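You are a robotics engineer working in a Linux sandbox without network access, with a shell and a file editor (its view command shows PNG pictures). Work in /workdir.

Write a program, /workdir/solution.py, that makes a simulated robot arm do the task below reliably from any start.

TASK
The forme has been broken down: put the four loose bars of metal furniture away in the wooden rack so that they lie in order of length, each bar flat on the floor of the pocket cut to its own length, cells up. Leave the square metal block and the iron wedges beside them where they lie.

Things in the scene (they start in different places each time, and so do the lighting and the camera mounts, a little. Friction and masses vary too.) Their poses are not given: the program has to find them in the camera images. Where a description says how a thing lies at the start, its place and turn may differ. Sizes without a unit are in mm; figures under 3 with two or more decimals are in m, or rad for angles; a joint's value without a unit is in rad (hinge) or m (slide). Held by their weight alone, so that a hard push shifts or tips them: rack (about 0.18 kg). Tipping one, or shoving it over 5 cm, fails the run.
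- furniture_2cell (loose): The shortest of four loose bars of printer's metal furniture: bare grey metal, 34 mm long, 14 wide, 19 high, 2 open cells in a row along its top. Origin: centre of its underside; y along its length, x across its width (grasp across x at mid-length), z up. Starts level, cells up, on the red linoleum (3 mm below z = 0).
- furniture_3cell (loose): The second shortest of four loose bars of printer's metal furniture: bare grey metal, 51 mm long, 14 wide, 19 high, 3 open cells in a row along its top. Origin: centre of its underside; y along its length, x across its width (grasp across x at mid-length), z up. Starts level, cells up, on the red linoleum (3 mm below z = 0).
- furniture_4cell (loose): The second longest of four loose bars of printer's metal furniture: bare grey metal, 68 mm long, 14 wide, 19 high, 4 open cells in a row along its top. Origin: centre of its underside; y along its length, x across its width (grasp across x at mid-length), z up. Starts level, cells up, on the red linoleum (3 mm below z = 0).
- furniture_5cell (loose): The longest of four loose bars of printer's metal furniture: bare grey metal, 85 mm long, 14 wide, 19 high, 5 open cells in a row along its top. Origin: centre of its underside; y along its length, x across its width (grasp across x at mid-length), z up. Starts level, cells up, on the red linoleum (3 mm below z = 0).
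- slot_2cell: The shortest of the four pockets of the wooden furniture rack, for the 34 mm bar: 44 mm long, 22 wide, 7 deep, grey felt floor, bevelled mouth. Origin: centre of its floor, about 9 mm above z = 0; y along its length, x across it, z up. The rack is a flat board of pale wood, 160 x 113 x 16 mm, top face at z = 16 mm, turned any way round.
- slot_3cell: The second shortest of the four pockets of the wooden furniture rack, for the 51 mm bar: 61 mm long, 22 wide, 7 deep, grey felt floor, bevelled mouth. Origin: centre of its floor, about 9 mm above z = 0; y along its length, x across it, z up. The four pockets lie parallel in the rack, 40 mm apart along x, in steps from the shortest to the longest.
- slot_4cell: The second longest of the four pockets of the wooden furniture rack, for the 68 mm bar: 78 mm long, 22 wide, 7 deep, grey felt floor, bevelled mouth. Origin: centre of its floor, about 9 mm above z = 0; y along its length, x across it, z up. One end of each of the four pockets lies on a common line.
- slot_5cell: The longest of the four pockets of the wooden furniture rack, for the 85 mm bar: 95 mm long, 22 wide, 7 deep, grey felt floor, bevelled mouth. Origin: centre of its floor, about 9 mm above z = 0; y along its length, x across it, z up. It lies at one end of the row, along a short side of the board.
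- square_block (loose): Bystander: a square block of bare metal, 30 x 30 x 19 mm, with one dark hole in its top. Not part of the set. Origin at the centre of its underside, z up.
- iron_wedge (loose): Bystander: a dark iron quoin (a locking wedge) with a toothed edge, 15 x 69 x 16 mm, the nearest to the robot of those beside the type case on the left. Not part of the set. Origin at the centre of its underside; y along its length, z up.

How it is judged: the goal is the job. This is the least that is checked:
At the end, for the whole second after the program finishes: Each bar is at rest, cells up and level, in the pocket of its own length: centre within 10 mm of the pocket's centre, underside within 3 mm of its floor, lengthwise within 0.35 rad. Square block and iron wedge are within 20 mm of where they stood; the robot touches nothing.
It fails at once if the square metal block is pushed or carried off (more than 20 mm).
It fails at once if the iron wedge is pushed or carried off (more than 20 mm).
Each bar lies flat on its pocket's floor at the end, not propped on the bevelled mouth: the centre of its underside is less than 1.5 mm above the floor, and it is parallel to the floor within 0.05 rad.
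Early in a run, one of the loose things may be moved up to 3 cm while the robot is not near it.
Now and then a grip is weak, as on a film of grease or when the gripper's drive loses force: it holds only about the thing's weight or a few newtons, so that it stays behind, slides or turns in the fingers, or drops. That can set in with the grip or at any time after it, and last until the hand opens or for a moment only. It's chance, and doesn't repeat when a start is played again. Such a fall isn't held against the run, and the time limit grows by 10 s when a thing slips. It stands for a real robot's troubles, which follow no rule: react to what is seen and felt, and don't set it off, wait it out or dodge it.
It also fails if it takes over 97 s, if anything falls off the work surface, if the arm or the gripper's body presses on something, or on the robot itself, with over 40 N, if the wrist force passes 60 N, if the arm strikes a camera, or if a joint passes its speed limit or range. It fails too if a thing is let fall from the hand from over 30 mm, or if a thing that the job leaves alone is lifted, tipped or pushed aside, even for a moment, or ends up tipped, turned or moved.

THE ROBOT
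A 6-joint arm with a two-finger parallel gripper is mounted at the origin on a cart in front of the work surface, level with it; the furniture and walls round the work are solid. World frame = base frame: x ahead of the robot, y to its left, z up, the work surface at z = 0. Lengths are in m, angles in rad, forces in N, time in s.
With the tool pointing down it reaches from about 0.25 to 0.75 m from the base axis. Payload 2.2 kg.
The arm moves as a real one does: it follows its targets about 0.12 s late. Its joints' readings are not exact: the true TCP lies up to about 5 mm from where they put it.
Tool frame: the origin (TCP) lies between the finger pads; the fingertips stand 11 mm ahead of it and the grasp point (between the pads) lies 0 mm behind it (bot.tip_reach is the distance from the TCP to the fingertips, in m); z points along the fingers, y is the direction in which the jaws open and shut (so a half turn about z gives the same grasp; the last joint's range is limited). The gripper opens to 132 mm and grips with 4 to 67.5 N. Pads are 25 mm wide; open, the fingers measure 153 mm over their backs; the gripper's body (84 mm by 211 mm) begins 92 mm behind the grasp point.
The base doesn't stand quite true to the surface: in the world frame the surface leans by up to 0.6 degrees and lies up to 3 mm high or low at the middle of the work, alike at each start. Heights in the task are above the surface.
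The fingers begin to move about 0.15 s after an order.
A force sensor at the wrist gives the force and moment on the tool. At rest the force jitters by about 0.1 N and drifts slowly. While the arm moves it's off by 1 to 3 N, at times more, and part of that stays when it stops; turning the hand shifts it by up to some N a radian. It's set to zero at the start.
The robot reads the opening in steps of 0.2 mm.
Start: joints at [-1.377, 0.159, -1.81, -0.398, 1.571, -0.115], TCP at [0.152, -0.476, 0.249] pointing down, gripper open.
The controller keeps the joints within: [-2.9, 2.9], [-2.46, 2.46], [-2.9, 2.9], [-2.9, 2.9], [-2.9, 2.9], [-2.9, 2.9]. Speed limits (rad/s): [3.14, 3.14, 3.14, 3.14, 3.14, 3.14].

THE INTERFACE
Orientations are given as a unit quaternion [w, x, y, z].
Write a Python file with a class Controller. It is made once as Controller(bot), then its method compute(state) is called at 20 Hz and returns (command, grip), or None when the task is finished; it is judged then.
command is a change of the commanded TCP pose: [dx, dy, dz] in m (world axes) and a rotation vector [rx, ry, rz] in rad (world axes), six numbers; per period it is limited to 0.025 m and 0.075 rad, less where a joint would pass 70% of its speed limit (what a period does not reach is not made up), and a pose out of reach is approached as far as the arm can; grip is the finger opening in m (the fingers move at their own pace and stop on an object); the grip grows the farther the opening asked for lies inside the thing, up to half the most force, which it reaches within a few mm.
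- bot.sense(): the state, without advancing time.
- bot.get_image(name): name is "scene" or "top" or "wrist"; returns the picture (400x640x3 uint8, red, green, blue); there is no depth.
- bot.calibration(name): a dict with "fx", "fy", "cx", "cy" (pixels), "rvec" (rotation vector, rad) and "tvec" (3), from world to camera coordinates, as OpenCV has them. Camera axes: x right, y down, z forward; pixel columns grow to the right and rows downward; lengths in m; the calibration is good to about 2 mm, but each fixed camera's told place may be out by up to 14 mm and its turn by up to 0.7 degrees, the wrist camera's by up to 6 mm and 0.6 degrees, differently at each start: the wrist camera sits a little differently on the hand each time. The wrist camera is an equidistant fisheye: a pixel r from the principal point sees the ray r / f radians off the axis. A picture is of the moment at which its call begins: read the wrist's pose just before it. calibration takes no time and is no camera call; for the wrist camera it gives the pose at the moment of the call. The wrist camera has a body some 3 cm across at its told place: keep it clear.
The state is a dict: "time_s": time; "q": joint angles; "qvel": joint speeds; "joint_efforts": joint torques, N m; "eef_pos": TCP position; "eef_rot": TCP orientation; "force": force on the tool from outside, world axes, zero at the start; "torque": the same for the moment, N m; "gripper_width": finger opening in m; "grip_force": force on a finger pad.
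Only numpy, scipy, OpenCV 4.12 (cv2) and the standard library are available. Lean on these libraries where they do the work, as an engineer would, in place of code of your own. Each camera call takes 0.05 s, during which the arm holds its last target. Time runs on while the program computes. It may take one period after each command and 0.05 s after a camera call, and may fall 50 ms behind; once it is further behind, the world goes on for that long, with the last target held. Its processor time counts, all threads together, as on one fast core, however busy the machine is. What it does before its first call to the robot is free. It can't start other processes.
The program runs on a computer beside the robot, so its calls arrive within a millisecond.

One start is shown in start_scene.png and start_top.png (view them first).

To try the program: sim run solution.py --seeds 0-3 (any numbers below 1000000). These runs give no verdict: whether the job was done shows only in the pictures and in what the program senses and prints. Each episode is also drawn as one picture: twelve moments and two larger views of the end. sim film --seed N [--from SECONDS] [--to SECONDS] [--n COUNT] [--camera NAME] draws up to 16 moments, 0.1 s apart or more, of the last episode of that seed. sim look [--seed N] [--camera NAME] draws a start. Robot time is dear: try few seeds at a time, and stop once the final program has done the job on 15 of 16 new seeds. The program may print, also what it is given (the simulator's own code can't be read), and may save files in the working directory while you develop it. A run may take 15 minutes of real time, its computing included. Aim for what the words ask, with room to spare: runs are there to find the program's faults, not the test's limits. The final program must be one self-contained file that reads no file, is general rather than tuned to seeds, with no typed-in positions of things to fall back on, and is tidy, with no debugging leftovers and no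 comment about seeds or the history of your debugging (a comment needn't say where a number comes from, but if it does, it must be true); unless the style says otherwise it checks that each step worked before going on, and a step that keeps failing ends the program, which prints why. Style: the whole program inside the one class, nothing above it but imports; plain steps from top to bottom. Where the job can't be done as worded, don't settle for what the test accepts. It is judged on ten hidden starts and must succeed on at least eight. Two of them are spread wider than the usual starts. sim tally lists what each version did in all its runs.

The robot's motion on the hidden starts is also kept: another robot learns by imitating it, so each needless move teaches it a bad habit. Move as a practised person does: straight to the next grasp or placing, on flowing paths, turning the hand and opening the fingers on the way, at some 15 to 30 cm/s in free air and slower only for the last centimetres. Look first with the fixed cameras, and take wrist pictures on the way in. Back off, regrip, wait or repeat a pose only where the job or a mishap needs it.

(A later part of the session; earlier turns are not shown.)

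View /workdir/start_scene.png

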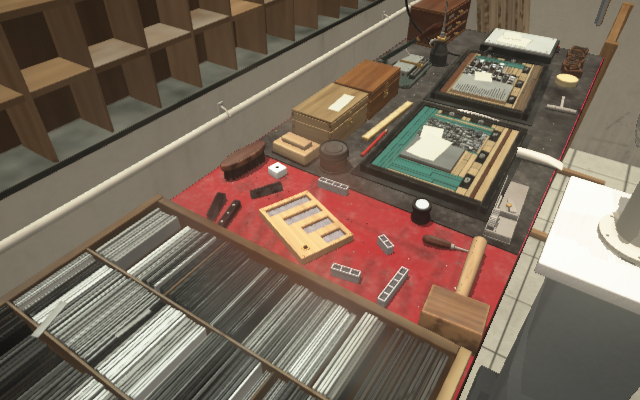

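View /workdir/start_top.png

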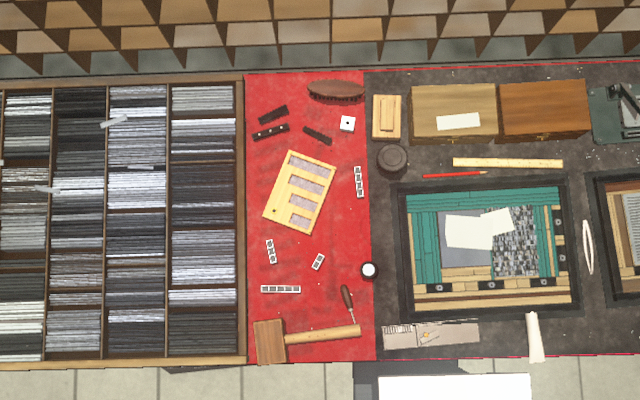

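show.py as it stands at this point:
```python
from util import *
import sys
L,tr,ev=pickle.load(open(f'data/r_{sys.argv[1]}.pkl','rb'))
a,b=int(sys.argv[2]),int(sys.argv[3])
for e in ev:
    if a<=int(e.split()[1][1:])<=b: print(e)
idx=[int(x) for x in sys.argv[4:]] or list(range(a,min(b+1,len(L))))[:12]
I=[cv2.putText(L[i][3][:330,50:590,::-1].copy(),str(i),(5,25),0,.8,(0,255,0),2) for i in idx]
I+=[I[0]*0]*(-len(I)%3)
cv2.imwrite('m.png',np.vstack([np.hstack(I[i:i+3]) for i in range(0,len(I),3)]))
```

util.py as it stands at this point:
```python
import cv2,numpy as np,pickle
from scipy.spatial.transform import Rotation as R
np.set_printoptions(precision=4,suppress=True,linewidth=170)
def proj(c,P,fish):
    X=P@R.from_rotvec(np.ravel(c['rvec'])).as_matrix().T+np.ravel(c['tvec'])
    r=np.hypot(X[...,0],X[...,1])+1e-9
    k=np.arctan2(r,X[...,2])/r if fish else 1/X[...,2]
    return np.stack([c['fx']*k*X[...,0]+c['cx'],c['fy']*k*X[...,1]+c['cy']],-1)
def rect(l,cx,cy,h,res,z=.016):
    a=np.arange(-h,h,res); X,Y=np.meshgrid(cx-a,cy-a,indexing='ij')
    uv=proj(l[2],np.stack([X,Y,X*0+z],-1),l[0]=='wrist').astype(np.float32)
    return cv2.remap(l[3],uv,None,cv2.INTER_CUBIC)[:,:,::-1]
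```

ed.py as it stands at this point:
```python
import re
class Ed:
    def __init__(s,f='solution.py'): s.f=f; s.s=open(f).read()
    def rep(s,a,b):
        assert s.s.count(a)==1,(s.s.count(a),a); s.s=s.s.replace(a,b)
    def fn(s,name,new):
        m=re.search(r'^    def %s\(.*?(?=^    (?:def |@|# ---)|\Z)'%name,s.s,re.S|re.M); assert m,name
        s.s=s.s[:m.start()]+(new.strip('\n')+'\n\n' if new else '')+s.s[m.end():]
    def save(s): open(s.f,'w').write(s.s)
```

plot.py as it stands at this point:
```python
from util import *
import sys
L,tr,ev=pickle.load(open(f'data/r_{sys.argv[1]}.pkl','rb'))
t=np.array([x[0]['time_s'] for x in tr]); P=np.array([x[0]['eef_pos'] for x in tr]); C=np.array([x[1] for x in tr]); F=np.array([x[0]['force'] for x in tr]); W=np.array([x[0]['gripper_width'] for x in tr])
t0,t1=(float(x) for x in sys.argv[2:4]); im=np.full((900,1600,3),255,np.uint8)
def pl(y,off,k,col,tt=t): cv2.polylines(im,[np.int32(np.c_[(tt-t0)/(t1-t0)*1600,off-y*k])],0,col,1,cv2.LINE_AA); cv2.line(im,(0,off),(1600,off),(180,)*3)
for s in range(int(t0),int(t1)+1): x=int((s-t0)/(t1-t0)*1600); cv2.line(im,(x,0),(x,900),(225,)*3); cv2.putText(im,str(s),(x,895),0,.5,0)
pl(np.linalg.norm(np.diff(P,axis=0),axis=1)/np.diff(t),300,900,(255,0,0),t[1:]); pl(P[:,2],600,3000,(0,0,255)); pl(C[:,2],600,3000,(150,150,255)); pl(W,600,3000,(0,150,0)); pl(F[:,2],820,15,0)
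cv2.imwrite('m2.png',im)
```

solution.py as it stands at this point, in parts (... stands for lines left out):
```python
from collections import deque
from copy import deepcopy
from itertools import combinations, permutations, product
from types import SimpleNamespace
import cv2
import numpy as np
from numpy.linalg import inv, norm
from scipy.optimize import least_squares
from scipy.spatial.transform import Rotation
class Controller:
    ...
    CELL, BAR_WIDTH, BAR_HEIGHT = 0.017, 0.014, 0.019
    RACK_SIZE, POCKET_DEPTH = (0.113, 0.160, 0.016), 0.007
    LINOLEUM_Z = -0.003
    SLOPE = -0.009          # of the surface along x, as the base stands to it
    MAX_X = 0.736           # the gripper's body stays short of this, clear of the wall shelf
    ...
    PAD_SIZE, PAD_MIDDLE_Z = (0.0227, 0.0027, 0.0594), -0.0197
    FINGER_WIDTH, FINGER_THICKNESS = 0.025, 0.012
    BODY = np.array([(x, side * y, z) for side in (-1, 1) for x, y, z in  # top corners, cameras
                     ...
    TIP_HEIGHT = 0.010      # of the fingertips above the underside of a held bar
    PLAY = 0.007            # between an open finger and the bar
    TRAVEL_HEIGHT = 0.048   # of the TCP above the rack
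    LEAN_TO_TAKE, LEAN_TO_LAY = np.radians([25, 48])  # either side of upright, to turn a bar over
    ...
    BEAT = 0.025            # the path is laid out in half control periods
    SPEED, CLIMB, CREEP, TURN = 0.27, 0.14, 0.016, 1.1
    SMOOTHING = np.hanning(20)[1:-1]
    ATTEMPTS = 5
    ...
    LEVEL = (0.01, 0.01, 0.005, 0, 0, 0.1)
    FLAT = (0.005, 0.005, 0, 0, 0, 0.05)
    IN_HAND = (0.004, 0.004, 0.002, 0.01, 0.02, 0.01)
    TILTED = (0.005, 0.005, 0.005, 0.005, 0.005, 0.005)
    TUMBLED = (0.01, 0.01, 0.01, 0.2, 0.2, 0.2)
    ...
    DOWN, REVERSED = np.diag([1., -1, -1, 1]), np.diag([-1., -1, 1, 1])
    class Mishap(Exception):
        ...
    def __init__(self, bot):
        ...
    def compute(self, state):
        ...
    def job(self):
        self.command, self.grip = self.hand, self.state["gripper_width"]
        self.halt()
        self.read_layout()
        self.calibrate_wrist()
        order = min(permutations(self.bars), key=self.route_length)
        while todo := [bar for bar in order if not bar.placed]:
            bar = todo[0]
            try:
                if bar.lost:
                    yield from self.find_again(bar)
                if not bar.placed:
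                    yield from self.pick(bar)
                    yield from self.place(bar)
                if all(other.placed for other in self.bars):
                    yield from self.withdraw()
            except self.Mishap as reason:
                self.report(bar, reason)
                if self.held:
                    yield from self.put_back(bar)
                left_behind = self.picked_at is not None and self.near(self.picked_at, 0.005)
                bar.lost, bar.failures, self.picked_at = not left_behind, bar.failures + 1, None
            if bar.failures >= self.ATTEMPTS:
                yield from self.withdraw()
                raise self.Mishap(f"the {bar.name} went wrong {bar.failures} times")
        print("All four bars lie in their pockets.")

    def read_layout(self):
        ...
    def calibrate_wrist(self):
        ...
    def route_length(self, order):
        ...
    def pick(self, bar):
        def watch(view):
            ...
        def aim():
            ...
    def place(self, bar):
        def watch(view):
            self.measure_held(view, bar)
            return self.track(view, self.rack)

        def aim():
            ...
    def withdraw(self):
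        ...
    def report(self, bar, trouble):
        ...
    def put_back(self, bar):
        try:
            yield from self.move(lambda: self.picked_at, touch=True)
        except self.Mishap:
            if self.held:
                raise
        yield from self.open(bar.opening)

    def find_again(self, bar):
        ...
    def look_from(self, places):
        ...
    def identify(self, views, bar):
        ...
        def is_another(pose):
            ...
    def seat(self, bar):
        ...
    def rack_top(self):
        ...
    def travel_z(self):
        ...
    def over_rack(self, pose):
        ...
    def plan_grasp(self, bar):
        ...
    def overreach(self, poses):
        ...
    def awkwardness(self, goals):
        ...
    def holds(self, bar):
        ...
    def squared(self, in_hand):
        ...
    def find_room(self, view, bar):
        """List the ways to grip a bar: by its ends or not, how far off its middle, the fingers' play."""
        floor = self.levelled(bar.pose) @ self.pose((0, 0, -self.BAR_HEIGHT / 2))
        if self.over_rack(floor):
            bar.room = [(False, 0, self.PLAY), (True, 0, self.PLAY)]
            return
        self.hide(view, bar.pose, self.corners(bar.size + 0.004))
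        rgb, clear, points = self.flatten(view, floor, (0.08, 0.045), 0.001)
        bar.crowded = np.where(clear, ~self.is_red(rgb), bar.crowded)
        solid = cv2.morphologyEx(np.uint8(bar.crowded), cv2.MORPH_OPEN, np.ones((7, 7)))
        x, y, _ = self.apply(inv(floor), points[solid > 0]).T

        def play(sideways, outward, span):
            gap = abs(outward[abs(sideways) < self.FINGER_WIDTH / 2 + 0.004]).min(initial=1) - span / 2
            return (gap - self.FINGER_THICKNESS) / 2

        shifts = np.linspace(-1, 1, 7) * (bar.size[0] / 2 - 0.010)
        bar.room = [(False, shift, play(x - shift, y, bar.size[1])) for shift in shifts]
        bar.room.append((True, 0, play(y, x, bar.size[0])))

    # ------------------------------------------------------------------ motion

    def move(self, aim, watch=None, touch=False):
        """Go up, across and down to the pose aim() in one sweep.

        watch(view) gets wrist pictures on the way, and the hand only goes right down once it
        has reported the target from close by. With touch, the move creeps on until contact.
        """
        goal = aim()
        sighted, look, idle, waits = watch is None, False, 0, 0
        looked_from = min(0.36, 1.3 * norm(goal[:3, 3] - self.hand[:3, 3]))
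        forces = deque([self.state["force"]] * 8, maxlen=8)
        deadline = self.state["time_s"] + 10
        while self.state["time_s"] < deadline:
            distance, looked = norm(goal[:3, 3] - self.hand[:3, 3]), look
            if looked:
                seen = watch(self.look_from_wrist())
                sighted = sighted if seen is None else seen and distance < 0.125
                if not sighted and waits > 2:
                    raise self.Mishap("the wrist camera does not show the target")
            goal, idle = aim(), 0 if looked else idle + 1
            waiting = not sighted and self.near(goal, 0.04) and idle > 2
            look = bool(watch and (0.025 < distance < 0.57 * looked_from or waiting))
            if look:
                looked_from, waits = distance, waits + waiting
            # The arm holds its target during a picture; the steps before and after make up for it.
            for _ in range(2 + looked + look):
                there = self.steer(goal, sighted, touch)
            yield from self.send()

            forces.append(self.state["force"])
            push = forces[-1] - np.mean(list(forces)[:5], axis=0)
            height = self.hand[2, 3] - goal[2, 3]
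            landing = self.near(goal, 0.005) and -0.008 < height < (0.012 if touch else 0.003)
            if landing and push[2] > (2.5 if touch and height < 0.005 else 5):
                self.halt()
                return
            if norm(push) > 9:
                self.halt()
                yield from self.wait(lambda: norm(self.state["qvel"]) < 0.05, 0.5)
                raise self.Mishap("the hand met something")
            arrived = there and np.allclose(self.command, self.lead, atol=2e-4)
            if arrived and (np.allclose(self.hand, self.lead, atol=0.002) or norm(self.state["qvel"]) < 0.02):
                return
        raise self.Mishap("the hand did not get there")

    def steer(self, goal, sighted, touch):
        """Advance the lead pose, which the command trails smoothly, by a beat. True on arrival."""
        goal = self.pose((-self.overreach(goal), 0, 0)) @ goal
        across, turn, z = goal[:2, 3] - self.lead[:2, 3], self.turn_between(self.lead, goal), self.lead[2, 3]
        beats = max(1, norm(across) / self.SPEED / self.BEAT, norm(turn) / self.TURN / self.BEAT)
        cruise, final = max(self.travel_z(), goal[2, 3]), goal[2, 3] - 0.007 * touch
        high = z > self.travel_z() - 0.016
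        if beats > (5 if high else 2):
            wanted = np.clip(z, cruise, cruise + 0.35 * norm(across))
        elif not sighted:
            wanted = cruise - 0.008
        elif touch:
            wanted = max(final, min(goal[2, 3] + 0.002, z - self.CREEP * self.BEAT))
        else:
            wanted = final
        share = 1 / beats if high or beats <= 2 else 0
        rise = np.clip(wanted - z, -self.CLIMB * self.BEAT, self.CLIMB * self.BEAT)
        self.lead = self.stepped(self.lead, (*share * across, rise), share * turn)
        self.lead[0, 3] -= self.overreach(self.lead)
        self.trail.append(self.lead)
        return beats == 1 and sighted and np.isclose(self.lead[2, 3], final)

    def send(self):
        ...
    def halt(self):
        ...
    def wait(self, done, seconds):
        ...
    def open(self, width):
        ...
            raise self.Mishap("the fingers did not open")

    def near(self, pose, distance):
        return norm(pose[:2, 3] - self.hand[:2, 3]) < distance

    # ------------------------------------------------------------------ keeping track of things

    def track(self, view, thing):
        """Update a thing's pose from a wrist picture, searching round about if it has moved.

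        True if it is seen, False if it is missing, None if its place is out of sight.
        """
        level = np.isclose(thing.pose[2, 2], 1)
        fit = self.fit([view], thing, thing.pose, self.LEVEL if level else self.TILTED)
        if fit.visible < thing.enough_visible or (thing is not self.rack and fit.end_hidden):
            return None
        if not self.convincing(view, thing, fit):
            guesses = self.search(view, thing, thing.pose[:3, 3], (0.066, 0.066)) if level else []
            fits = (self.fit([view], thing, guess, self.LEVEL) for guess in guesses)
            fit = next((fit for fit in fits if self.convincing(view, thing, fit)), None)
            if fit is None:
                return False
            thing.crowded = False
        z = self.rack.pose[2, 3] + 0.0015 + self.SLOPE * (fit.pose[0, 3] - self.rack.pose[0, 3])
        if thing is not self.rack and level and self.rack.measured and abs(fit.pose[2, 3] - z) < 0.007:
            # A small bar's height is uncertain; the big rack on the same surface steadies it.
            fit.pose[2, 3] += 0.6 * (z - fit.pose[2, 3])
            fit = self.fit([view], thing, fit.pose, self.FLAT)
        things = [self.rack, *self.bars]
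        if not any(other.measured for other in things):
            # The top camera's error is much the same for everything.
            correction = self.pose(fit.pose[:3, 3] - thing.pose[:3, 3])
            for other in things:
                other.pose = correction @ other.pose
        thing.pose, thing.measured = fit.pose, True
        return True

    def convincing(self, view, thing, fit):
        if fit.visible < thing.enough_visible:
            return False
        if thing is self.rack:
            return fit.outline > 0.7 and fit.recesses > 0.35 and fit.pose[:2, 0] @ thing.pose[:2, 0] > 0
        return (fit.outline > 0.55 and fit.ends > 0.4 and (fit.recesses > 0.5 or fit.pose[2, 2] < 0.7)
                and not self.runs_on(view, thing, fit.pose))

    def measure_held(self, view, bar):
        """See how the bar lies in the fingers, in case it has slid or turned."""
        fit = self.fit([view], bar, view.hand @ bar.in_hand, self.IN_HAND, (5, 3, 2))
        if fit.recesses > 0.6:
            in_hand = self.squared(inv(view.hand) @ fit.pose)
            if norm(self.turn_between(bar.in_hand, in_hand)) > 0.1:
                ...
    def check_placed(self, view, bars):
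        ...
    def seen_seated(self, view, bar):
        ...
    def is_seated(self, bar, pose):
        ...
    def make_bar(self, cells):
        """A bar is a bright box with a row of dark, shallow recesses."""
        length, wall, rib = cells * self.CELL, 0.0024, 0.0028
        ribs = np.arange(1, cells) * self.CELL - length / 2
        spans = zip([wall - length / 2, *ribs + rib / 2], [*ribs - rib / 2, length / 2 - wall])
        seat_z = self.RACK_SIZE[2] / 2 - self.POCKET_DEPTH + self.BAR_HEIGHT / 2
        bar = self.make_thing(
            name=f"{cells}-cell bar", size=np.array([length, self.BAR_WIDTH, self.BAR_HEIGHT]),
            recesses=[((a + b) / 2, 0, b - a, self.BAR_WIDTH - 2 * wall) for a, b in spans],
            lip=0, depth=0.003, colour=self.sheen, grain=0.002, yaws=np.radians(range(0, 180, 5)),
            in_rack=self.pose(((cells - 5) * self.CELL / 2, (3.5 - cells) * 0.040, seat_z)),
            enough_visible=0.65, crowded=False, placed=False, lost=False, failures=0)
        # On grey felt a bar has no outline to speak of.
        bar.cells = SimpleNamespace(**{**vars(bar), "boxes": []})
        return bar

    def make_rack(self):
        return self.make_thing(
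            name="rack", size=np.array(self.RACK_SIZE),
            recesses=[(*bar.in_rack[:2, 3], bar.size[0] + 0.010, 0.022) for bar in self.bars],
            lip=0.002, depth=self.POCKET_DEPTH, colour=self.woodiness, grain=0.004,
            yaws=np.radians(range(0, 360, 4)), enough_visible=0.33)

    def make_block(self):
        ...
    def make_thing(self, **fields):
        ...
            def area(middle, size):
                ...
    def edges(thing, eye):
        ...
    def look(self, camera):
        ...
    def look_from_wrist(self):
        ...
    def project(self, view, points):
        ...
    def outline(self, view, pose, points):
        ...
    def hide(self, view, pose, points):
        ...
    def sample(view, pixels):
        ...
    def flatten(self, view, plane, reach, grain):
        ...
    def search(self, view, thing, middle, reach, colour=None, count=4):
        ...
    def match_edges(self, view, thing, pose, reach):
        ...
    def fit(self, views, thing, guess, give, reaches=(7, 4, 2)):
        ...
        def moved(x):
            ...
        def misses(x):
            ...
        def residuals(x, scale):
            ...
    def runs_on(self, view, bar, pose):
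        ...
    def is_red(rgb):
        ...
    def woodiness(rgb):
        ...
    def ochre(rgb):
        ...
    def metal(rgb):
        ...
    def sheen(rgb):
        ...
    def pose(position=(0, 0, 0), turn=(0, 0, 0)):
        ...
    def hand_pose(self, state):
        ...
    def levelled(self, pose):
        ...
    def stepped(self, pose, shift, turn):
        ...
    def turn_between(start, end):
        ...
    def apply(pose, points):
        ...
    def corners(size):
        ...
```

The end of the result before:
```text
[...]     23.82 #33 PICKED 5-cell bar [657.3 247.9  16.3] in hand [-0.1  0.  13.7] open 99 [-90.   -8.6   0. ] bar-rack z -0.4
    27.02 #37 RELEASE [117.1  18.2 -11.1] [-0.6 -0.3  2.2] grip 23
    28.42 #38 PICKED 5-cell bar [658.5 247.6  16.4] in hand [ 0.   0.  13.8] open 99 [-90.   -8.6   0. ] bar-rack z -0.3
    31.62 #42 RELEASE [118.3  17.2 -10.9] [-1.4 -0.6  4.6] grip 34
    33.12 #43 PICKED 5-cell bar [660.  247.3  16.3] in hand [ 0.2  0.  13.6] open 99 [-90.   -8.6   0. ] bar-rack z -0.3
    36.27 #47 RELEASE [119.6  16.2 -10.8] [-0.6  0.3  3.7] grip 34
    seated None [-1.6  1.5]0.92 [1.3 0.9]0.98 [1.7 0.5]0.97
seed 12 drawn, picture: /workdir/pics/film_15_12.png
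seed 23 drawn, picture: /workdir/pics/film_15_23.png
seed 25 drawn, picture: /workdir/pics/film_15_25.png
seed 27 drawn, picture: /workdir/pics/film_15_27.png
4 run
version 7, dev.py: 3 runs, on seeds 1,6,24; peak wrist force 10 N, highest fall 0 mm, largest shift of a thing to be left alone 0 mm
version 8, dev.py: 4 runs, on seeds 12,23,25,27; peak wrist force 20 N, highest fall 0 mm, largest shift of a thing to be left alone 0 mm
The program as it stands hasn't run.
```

```bash
cd /workdir; python3 show.py 25516 9 20 11 13 14 | cut -c1-120; cp m.png a.png; python3 -c "
from util import *
for n,a,b in(('25516',11.3,12.2),('25516',13.0,13.5),('2b775',5.6,6.3)):
  L,tr,ev=pickle.load(open(f'data/r_{n}.pkl','rb')); print()
  for st,p,g in tr:
    if a<st['time_s']<b: print(round(st['time_s'],2),(st['eef_pos']*1e3).round(1),(p*1e3).round(1),round(st['gripper_width'],4),round(st['grip_force'],1),st['force'].round(1))
"; python3 show.py 4b08e 10 13 10 12 13 | cut -c1-120; cp m.png b.png; python3 show.py 2b775 29 32 27 30 32 | cut -c1-120; python3 -c "
import cv2,numpy as np
cv2.imwrite('m.png',np.vstack([cv2.imread(f) for f in('a.png','b.png','m.png')]))"
```

View /workdir/m.png

```text
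6.82 #9   fit rack  [506.  219.4   3.3] [-25.7   0.    0. ] vis 0.87 out 1.00 rec 0.94 ends 0.85
6.82 #9   fit 2-cell bar seated [-0.   0.5  0. ] [0.1 0.  0. ] vis 1.00 out 0.00 rec 0.90 ends 1.00
6.82 #9   fit 2-cell bar seated [-0.   0.5  0. ] [0.1 0.  0. ] vis 1.00 out 0.00 rec 0.90 ends 1.00
6.82 #9   fit 2-cell bar seated [0.3 0.5 0. ] [0.1 0.  0. ] vis 1.00 out 0.00 rec 0.93 ends 1.00
6.82 #9   fit 2-cell bar seated [0.2 0.5 0. ] [0.1 0.  0. ] vis 1.00 out 0.00 rec 0.93 ends 1.00
8.17 #10   fit 4-cell bar  [524.3 389.8   1.9] [73.3  0.   0. ] vis 0.98 out 1.00 rec 1.00 ends 1.00
8.17 #10   fit 4-cell bar flat [524.7 389.7   3.6] [73.3  0.   0. ] vis 0.98 out 1.00 rec 1.00 ends 1.00
8.87 #11   fit 4-cell bar  [524.6 389.4   2.1] [73.  0.  0.] vis 1.00 out 1.00 rec 0.99 ends 1.00
8.87 #11   fit 4-cell bar flat [524.8 389.7   3.6] [73.  0.  0.] vis 1.00 out 1.00 rec 1.00 ends 1.00
9.57 #11 PICKED 4-cell bar [525.  389.3  16.5] in hand [ 0.3  0.  12.9] open 28 [ 0.  0. -0.] bar-rack z 0.3
10.67 #12   fit 4-cell bar hand [ 0.2 -0.  12.9] [   0.1   -0.6 -179.9] vis 0.68 out 1.00 rec 0.86 ends 1.00
10.67 #12   fit rack  [505.8 220.8   4.6] [-25.6   0.    0. ] vis 0.21 out 1.00 rec 0.83 ends 0.00
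11.22 #13   fit 4-cell bar hand [-0.  -0.1 13.3] [   0.    -0.5 -179.9] vis 0.68 out 0.78 rec 0.90 ends 0.82
11.22 #13   fit rack  [506.  219.7   3.5] [-25.8   0.    0. ] vis 0.67 out 1.00 rec 0.99 ends 0.98
11.57 #14   fit 4-cell bar hand [ 0.1 -0.  12.9] [   0.1   -0.5 -180. ] vis 0.68 out 0.76 rec 0.92 ends 0.80
11.57 #14   fit rack  [505.9 219.5   2.8] [-25.7   0.    0. ] vis 0.75 out 1.00 rec 0.89 ends 0.84

11.32 [497.8 254.4  61.8] [494.  229.3  58.4] 0.0137 33.7 [-0.5  0.4 -1.7]
11.37 [497.  249.8  61.8] [492.9 223.5  56.6] 0.0137 33.7 [-1.1  1.7 -1.2]
11.42 [496.3 244.2  61.8] [491.8 218.1  53.5] 0.0137 33.7 [-0.6  1.2 -1.2]
11.47 [495.3 237.7  61.2] [490.9 213.4  49. ] 0.0137 33.7 [-1.1 -0.7 -0.2]
11.52 [494.2 231.5  59.7] [490.  208.5  40.9] 0.0137 33.7 [ 0.3 -1.2  0.9]
11.57 [493.4 225.9  57.6] [489.5 206.2  33.7] 0.0137 33.7 [-0.3 -1.1 -0.4]
11.67 [493.2 217.2  52.1] [489.4 205.6  30.4] 0.0137 33.7 [ 0.1 -0.7  0.2]
11.72 [492.8 214.7  48.2] [489.4 205.5  28.2] 0.0137 33.7 [-0.5  0.5  0.5]
11.77 [492.7 213.   43.8] [489.3 205.4  26.8] 0.0137 33.7 [-0.6  0.  -1.2]
11.82 [492.2 211.6  39.3] [489.3 205.4  25.9] 0.0137 33.7 [-0.5 -0.1 -1.4]
11.87 [491.4 210.2  35.2] [489.3 205.3  25.1] 0.0137 33.7 [-0.1  0.2 -2.3]
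11.92 [492.4 209.9  33.8] [492.4 209.9  33.8] 0.0137 33.9 [-5.5  0.8 25.5]
11.97 [493.8 210.   33.9] [492.4 209.9  33.8] 0.0137 33.8 [-4.6 -0.2 21.4]
12.02 [494.  210.   33.9] [492.4 209.9  33.9] 0.0137 33.8 [-4.  -0.4 18.7]
12.07 [493.9 210.   34.1] [493.9 210.   34.1] 0.0137 33.8 [-0.7  1.3  7.4]
12.12 [493.9 210.   34.2] [493.9 210.   34.1] 0.0137 33.8 [-0.8  0.8  4.3]


5.67 [492.1 230.6  60.2] [527.3 213.2  52.5] 0.0135 33.7 [ 3.6 -0.2  0.2]
5.72 [501.7 226.3  59. ] [533.6 210.5  47.8] 0.0135 33.7 [-0.9  1.  -0.3]
5.77 [511.3 221.9  56.9] [535.7 209.7  41.8] 0.0135 33.7 [ 0.2 -0.4 -1.2]
5.87 [526.3 215.5  51.5] [536.  209.8  35.2] 0.0135 33.7 [ 0.8 -0.8 -0.9]
5.92 [529.4 213.6  48.1] [536.  209.8  30.1] 0.0135 33.7 [0.4 0.1 0.4]
6.02 [531.4 211.2  38.1] [536.1 209.8  28. ] 0.0135 33.7 [-0.2  0.3 -1.8]
6.07 [532.  210.6  34.3] [536.1 209.9  26.7] 0.0135 33.7 [-0.9 -0.4 -1.7]
6.12 [532.8 210.4  31.2] [536.1 209.9  25.8] 0.0135 33.7 [-0.4  0.3 -0.8]
6.17 [533.5 210.2  28.7] [533.5 210.2  28.7] 0.0135 33.8 [-5.7 -0.8  9.4]
6.22 [535.5 210.5  28.7] [533.5 210.2  28.7] 0.0135 33.8 [-1.1 -0.   7.8]
6.27 [535.8 210.6  28.8] [533.5 210.2  28.7] 0.0135 33.8 [-1.4  0.   6.4]
7.77 #10   fit 5-cell bar  [497.3 373.8   3.4] [69.8  0.   0. ] vis 1.00 out 0.00 rec 0.25 ends 0.00
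7.77 #10   search 5-cell bar 4
7.77 #10   fit 5-cell bar  [488.4 395.    2.3] [69.9  0.   0. ] vis 1.00 out 0.95 rec 0.99 ends 0.83
7.77 #10   fit 5-cell bar flat [488.7 394.7   3.8] [70.  0.  0.] vis 1.00 out 0.94 rec 0.99 ends 0.81
8.12 #11   fit 5-cell bar  [488.7 394.4   2.8] [69.8  0.   0. ] vis 0.91 out 0.94 rec 0.98 ends 0.81
8.12 #11   fit 5-cell bar flat [488.9 394.5   4. ] [69.8  0.   0. ] vis 0.90 out 0.94 rec 0.98 ends 0.81
8.37 #12   fit 5-cell bar  [489.1 394.4   3.5] [70.  0.  0.] vis 1.00 out 0.75 rec 0.92 ends 0.29
8.37 #12   search 5-cell bar 4
8.37 #12   fit 5-cell bar  [489.1 394.4   3.5] [70.  0.  0.] vis 1.00 out 0.75 rec 0.91 ends 0.29
8.37 #12   fit 5-cell bar  [495.1 410.9   6. ] [70.  0.  0.] vis 1.00 out 0.59 rec 0.67 ends 0.00
8.37 #12   fit 5-cell bar  [483.6 379.2   5.4] [70.  0.  0.] vis 1.00 out 0.74 rec 0.78 ends 0.00
8.37 #12   fit 5-cell bar  [478.2 364.4   7.3] [69.9  0.   0. ] vis 0.81 out 0.73 rec 0.66 ends 0.00
8.62 #13   fit 5-cell bar  [488.9 394.1   2.1] [69.8  0.   0. ] vis 1.00 out 0.73 rec 0.84 ends 0.24
8.62 #13   search 5-cell bar 4
8.62 #13   fit 5-cell bar  [488.9 394.1   2.1] [69.8  0.   0. ] vis 1.00 out 0.73 rec 0.84 ends 0.24
8.62 #13   fit 5-cell bar  [483.4 379.    4. ] [69.8  0.   0. ] vis 0.84 out 0.88 rec 0.85 ends 0.00
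8.62 #13   fit 5-cell bar  [494.9 410.3   4. ] [69.8  0.   0. ] vis 1.00 out 0.54 rec 0.68 ends 0.00
8.62 #13   fit 5-cell bar  [477.7 363.3   4.4] [69.8  0.   0. ] vis 0.66 out 0.88 rec 0.83 ends 0.00
20.07 #29   fit 5-cell bar hand [-1.   0.1 14. ] [ -90.2   -0.  -170.7] vis 0.84 out 0.88 rec 0.79 ends 0.62
20.07 #29   fit rack  [536.9 231.8   4.8] [26.2  0.   0. ] vis 0.22 out 1.00 rec 1.00 ends 1.00
20.37 #30   fit 5-cell bar hand [-0.9  0.1 14.2] [ -90.2   -0.  -170.9] vis 0.84 out 0.61 rec 0.73 ends 0.62
20.37 #30   fit rack  [536.1 231.8   4.3] [26.3  0.   0. ] vis 0.32 out 1.00 rec 0.89 ends 0.92
20.62 #31   fit 5-cell bar hand [-0.7  0.1 13.9] [ -90.1   -0.  -171.1] vis 0.84 out 0.48 rec 0.72 ends 0.57
20.62 #31   fit rack  [535.7 231.7   3.4] [26.1  0.   0. ] vis 0.30 out 1.00 rec 0.97 ends 0.93
20.87 #32   fit 5-cell bar hand [-0.6  0.1 13.8] [ -90.1   -0.2 -171.2] vis 0.84 out 0.51 rec 0.71 ends 0.61
20.87 #32   fit rack  [536.  232.1   2.6] [26.1  0.   0. ] vis 0.28 out 1.00 rec 0.97 ends 0.92
22.42 #32 RELEASE [116.1  19.6 -10.9] [-0.7 -0.2  3.5] grip 34
```

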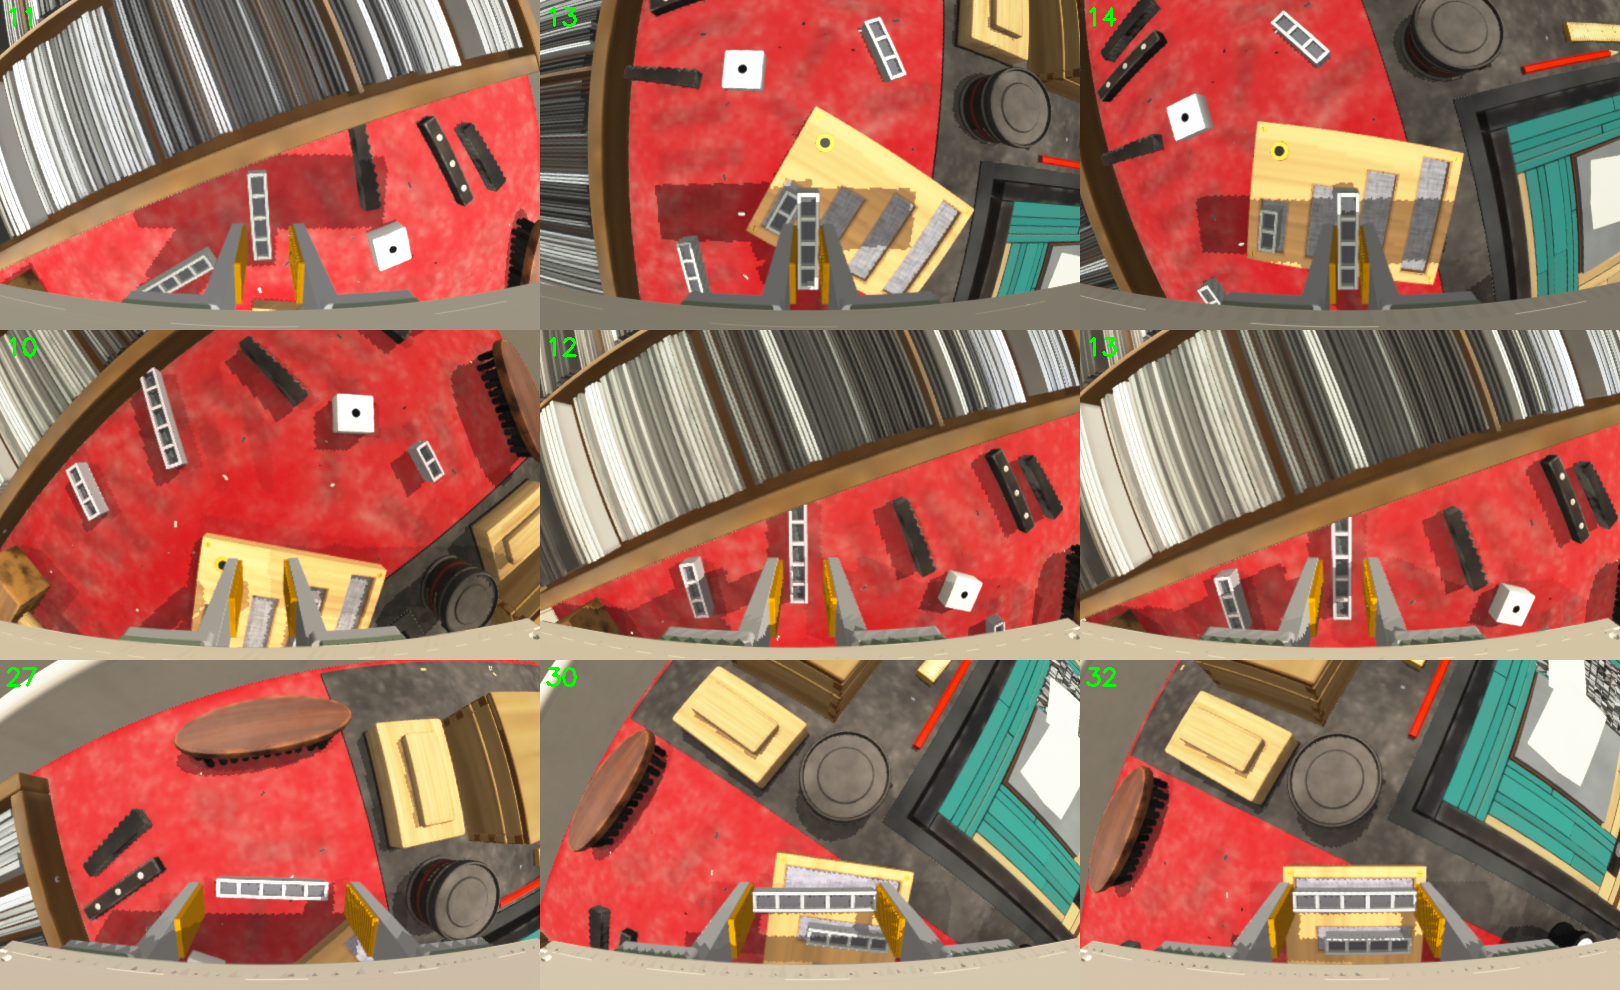

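```bash
cd /workdir; python3 - <<'E'
from ed import Ed
e=Ed()
e.rep('''        elif not sighted:
            wanted = cruise - 0.008
        elif touch:
            wanted = max(final, min(goal[2, 3] + 0.002, z - self.CREEP * self.BEAT))
        else:
            wanted = final
''','''        elif not sighted:
            wanted = cruise - 0.008
        else:
            # Sink only as fast as the real hand closes in on the line down to the goal.
            astray = norm((goal - self.hand)[:2, 3]) + 0.04 * norm(self.turn_between(self.hand, goal))
            funnel = goal[2, 3] + np.interp(astray, (0.003, 0.006, 0.025, 0.12), (-0.007, 0.008, 0.018, 0.03))
            creep = min(goal[2, 3] + 0.002, z - self.CREEP * self.BEAT) if touch else final
            wanted = max(final, creep, min(z, funnel))
''')
e.rep('''            if norm(push) > 9:
                self.halt()
                yield from self.wait(lambda: norm(self.state["qvel"]) < 0.05, 0.5)
                raise self.Mishap("the hand met something")
            arrived = there and np.allclose(self.command, self.lead, atol=2e-4)
            if arrived and (np.allclose(self.hand, self.lead, atol=0.002) or norm(self.state["qvel"]) < 0.02):
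                return
''','''            if norm(push) > 9 and norm(forces[-1]) > 7:
                self.halt()
                self.lead = self.stepped(self.hand, 0.008 * push / norm(push), (0, 0, 0))
                yield from self.wait(lambda: np.allclose(self.hand, self.lead, atol=0.002), 0.7)
                raise self.Mishap("the hand met something")
            if np.allclose(self.command, self.lead, atol=2e-4):
                still = norm(self.state["qvel"]) < 0.01
                if there and (still or np.allclose(self.hand, self.lead, atol=0.002)):
                    return
                if still and idle > 12:
                    # The arm has stopped short of the command: send the difference again.
                    self.command, idle = self.hand, 0
''')
e.rep('''                if bar.lost:
                    yield from self.find_again(bar)
                if not bar.placed:
                    yield from self.pick(bar)
                    yield from self.place(bar)
''','''                if bar.lost:
                    yield from self.find_again(bar)
                if not bar.placed and not self.held:
                    yield from self.pick(bar)
                if self.held:
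                    yield from self.place(bar)
''')
e.rep('''                if self.held:
                    yield from self.put_back(bar)
                left_behind = self.picked_at is not None and self.near(self.picked_at, 0.005)
                bar.lost, bar.failures, self.picked_at = not left_behind, bar.failures + 1, None
''','''                yield from self.recover(bar)
''')
e.fn("put_back",'''
    def recover(self, bar):
        """Count a failure. A held bar gets one more try, then goes back; others must be sought."""
        bar.failures += 1
        if self.held and bar.failures > 1:
            yield from self.move(lambda: self.picked_at, touch=True)
            yield from self.open(bar.opening)
        if not self.held:
            left_behind = self.picked_at is not None and self.near(self.picked_at, 0.005)
            bar.lost, self.picked_at = not left_behind, None
''')
e.rep('''            return self.track(view, self.rack)

''','''            seen = self.track(view, self.rack)
            # If the hand hides the rack even from above the pocket, the last measurement stands.
            return self.rack.measured if seen is None and self.near(self.seat(bar), 0.04) else seen

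''')
e.fn("track",'''
    def track(self, view, thing):
        """Update a thing's pose from a wrist picture, searching round about if it has moved.

        True if it is seen, False if it is missing, None if its place is out of sight.
        """
        level = np.isclose(thing.pose[2, 2], 1)
        fit = self.fit([view], thing, thing.pose, self.LEVEL if level else self.TILTED)
        if not self.convincing(view, thing, fit):
            hidden = fit.visible < 0.33 if thing is self.rack else fit.visible < 0.65 or fit.end_hidden
            if hidden or level and np.isnan(fit.recesses):
                return None
            guesses = self.search(view, thing, thing.pose[:3, 3], (0.066, 0.066)) if level else []
            fits = (self.fit([view], thing, guess, self.LEVEL) for guess in guesses)
            fit = next((fit for fit in fits if self.convincing(view, thing, fit)), None)
            if fit is None:
                return False
            thing.crowded = False
        z = self.rack.pose[2, 3] + 0.001 + self.SLOPE * (fit.pose[0, 3] - self.rack.pose[0, 3])
        if thing is not self.rack and level and self.rack.measured and abs(fit.pose[2, 3] - z) < 0.007:
            # A small bar's height is uncertain; the big rack on the same surface steadies it.
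            fit.pose[2, 3] += 0.6 * (z - fit.pose[2, 3])
            fit = self.fit([view], thing, fit.pose, self.FLAT)
        things = [self.rack, *self.bars]
        if not any(other.measured for other in things):
            # The top camera's error is much the same for everything.
            correction = self.pose(fit.pose[:3, 3] - thing.pose[:3, 3])
            for other in things:
                other.pose = correction @ other.pose
        thing.pose, thing.measured = fit.pose, True
        return True
''')
e.fn("convincing",'''
    def convincing(self, view, thing, fit):
        unmoved = thing.measured and norm((fit.pose - thing.pose)[:3, 3]) < 0.005
        if thing is self.rack:
            enough = fit.visible > 0.33 or unmoved and fit.visible > 0.2 and fit.outline > 0.9
            return enough and fit.outline > 0.7 and fit.recesses > 0.35 and fit.pose[:2, 0] @ thing.pose[:2, 0] > 0
        return (fit.visible > 0.65 and fit.outline > 0.55 and (unmoved or fit.ends > 0.2)
                and (fit.recesses > 0.5 or fit.pose[2, 2] < 0.7) and not self.runs_on(view, thing, fit.pose))
''')
e.rep("enough_visible=0.65, ",""); e.rep(", enough_visible=0.33","")
e.rep("np.linspace(-1, 1, 7) * (bar.size[0] / 2 - 0.010)","np.linspace(-1, 1, 9) * (bar.size[0] / 2 - 0.002)")
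e.save()
E
cat solution.py dev_tail.py > dev.py; sim run dev.py --seeds 12,25,27 | tee o.txt; python3 plot.py $(grep -o 'r_.....' o.txt | head -1 | cut -c3-) 0 16
```

View /workdir/m2.png

```text
seed 12: ran (25.37 s, 0.12 s of it while the program computed)
  peaks (forces smoothed over 0.04 s; joint_speed as a share of its limit): {'wrist_N': 10.83, 'joint_speed': 0.45}
  printed:
    All four bars lie in their pockets.
    data/r_edc76.pkl
    0.00 #1   fit pads  [ 2.5  1.  -6.1] [ 0.2 -0.   0.1] vis 1.00 out 0.99 rec nan ends 0.98
    4.97 #5 PICKED 2-cell bar [327.7 350.7  17.1] in hand [-0.4  0.  12.6] open 28 [180.   0.   0.] bar-rack z 1.9
    7.07 #8 RELEASE [ 1.7  1.2 -0.8] [-1.  -0.3  5.9] grip 34
    10.42 #11 PICKED 4-cell bar [525.1 389.4  16.1] in hand [ 0.   0.  12.7] open 28 [ 0.  0. -0.] bar-rack z -0.0
    13.27 #14 RELEASE [ 0.5 -0.   0.9] [-2.3 -0.2  8.8] grip 34
    15.82 #18 PICKED 3-cell bar [643.8 216.7  14.8] in hand [ 0.   0.  12.8] open 28 [-0.  -2.9 -0. ] bar-rack z -0.5
    18.07 #21 RELEASE [ 0.7  0.2 -0.8] [-2.3 -0.5  7.2] grip 34
    20.72 #25 PICKED 5-cell bar [432.3 361.6  15.5] in hand [ 0.2  0.  12. ] open 28 [ 0.  0. -0.] bar-rack z 0.5
    22.57 #28 RELEASE [-0.3 -0.5  1.6] [-1.7 -0.6  2.7] grip 34
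    seated [1.  0.5]1.00 [1.  1.2]1.00 [1.1 1.2]0.98 [1.8 2.9]0.72
seed 25: ran (24.86 s, 0.11 s of it while the program computed)
  peaks (forces smoothed over 0.04 s; joint_speed as a share of its limit): {'wrist_N': 11.34, 'joint_speed': 0.51}
  printed:
    All four bars lie in their pockets.
    data/r_bc9ae.pkl
    0.00 #1   fit pads  [-1.7 -2.3 -2.6] [-0.1  0.1  0.2] vis 1.00 out 1.00 rec nan ends 1.00
    4.61 #5 PICKED 4-cell bar [342.6 313.1  17.3] in hand [-0.4  0.  12.5] open 28 [180.   0.   0.] bar-rack z 1.0
    7.06 #8 RELEASE [ 1.3 -1.2  1.5] [-1.5 -0.3  4.8] grip 34
    9.71 #12 PICKED 5-cell bar [489.3 394.2  16.2] in hand [ 0.2  0.  12.5] open 28 [ 0.  0. -0.] bar-rack z 0.3
    11.81 #15 RELEASE [ 0.4 -0.7  1.3] [-1.9  0.1 12.7] grip 34
    14.21 #19 PICKED 2-cell bar [648.3 233.8  14.8] in hand [-0.4  0.  13. ] open 48 [-90.   -5.7   0. ] bar-rack z -1.3
    16.51 #22 RELEASE [ 0.4 -0.4 -2.2] [-0.8  0.1  3.7] grip 34
    20.21 #26 PICKED 3-cell bar [394.2 393.3  17.2] in hand [ 0.3  0.  12.5] open 28 [ 0.  0. -0.] bar-rack z 0.5
    22.16 #29 RELEASE [-0.3 -0.2  0.9] [-0.7  0.2  2.6] grip 34
    seated [ 1.3 -0.6]1.00 [ 1.9 -1.5]1.00 [ 0.8 -0.3]1.00 [ 1.8 -1.3]1.00
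seed 27: ran (24.26 s, 0.11 s of it while the program computed)
  peaks (forces smoothed over 0.04 s; joint_speed as a share of its limit): {'wrist_N': 10.22, 'joint_speed': 0.41}
  printed:
    All four bars lie in their pockets.
    data/r_84aa7.pkl
    0.00 #1   fit pads  [ 1.3  5.6 -0. ] [-0.   0.1 -0.3] vis 1.00 out 1.00 rec nan ends 1.00
    4.56 #5 PICKED 4-cell bar [317.4 304.7  18.1] in hand [-0.2  0.  12.6] open 28 [ 0.  0. -0.] bar-rack z 0.6
    6.66 #9 RELEASE [ 1.8 -0.7  2.8] [-2.3  0.2  7.8] grip 34
    9.36 #14 PICKED 2-cell bar [375.8 413.1  15.8] in hand [-0.1  0.  12.3] open 19 [ 0.  0. -0.] bar-rack z 1.4
    11.51 #17 RELEASE [ 1.6 -0.5 -2.5] [-2.6 -0.   8. ] grip 34
    14.66 #20 PICKED 3-cell bar [454.6 375.6  17.2] in hand [ 0.1  0.  12.9] open 28 [ 0.  0. -0.] bar-rack z 0.3
    17.21 #23 RELEASE [ 0.  -0.3  0.3] [-2.9 -0.2  6.9] grip 34
    19.46 #27 PICKED 5-cell bar [658.3 251.   15.7] in hand [-1.   0.  13.3] open 99 [-90.   -8.6   0. ] bar-rack z -0.7
    21.46 #30 RELEASE [ 0.7 -0.9  0.8] [-2.8  0.   9.1] grip 34
    seated [ 1.2 -1.2]1.00 [ 1.7 -1.2]1.00 [ 1.  -1.3]0.63 [ 3.  -0.4]0.90
seed 12 drawn, picture: /workdir/pics/film_18_12.png
seed 25 drawn, picture: /workdir/pics/film_18_25.png
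seed 27 drawn, picture: /workdir/pics/film_18_27.png
3 run
```

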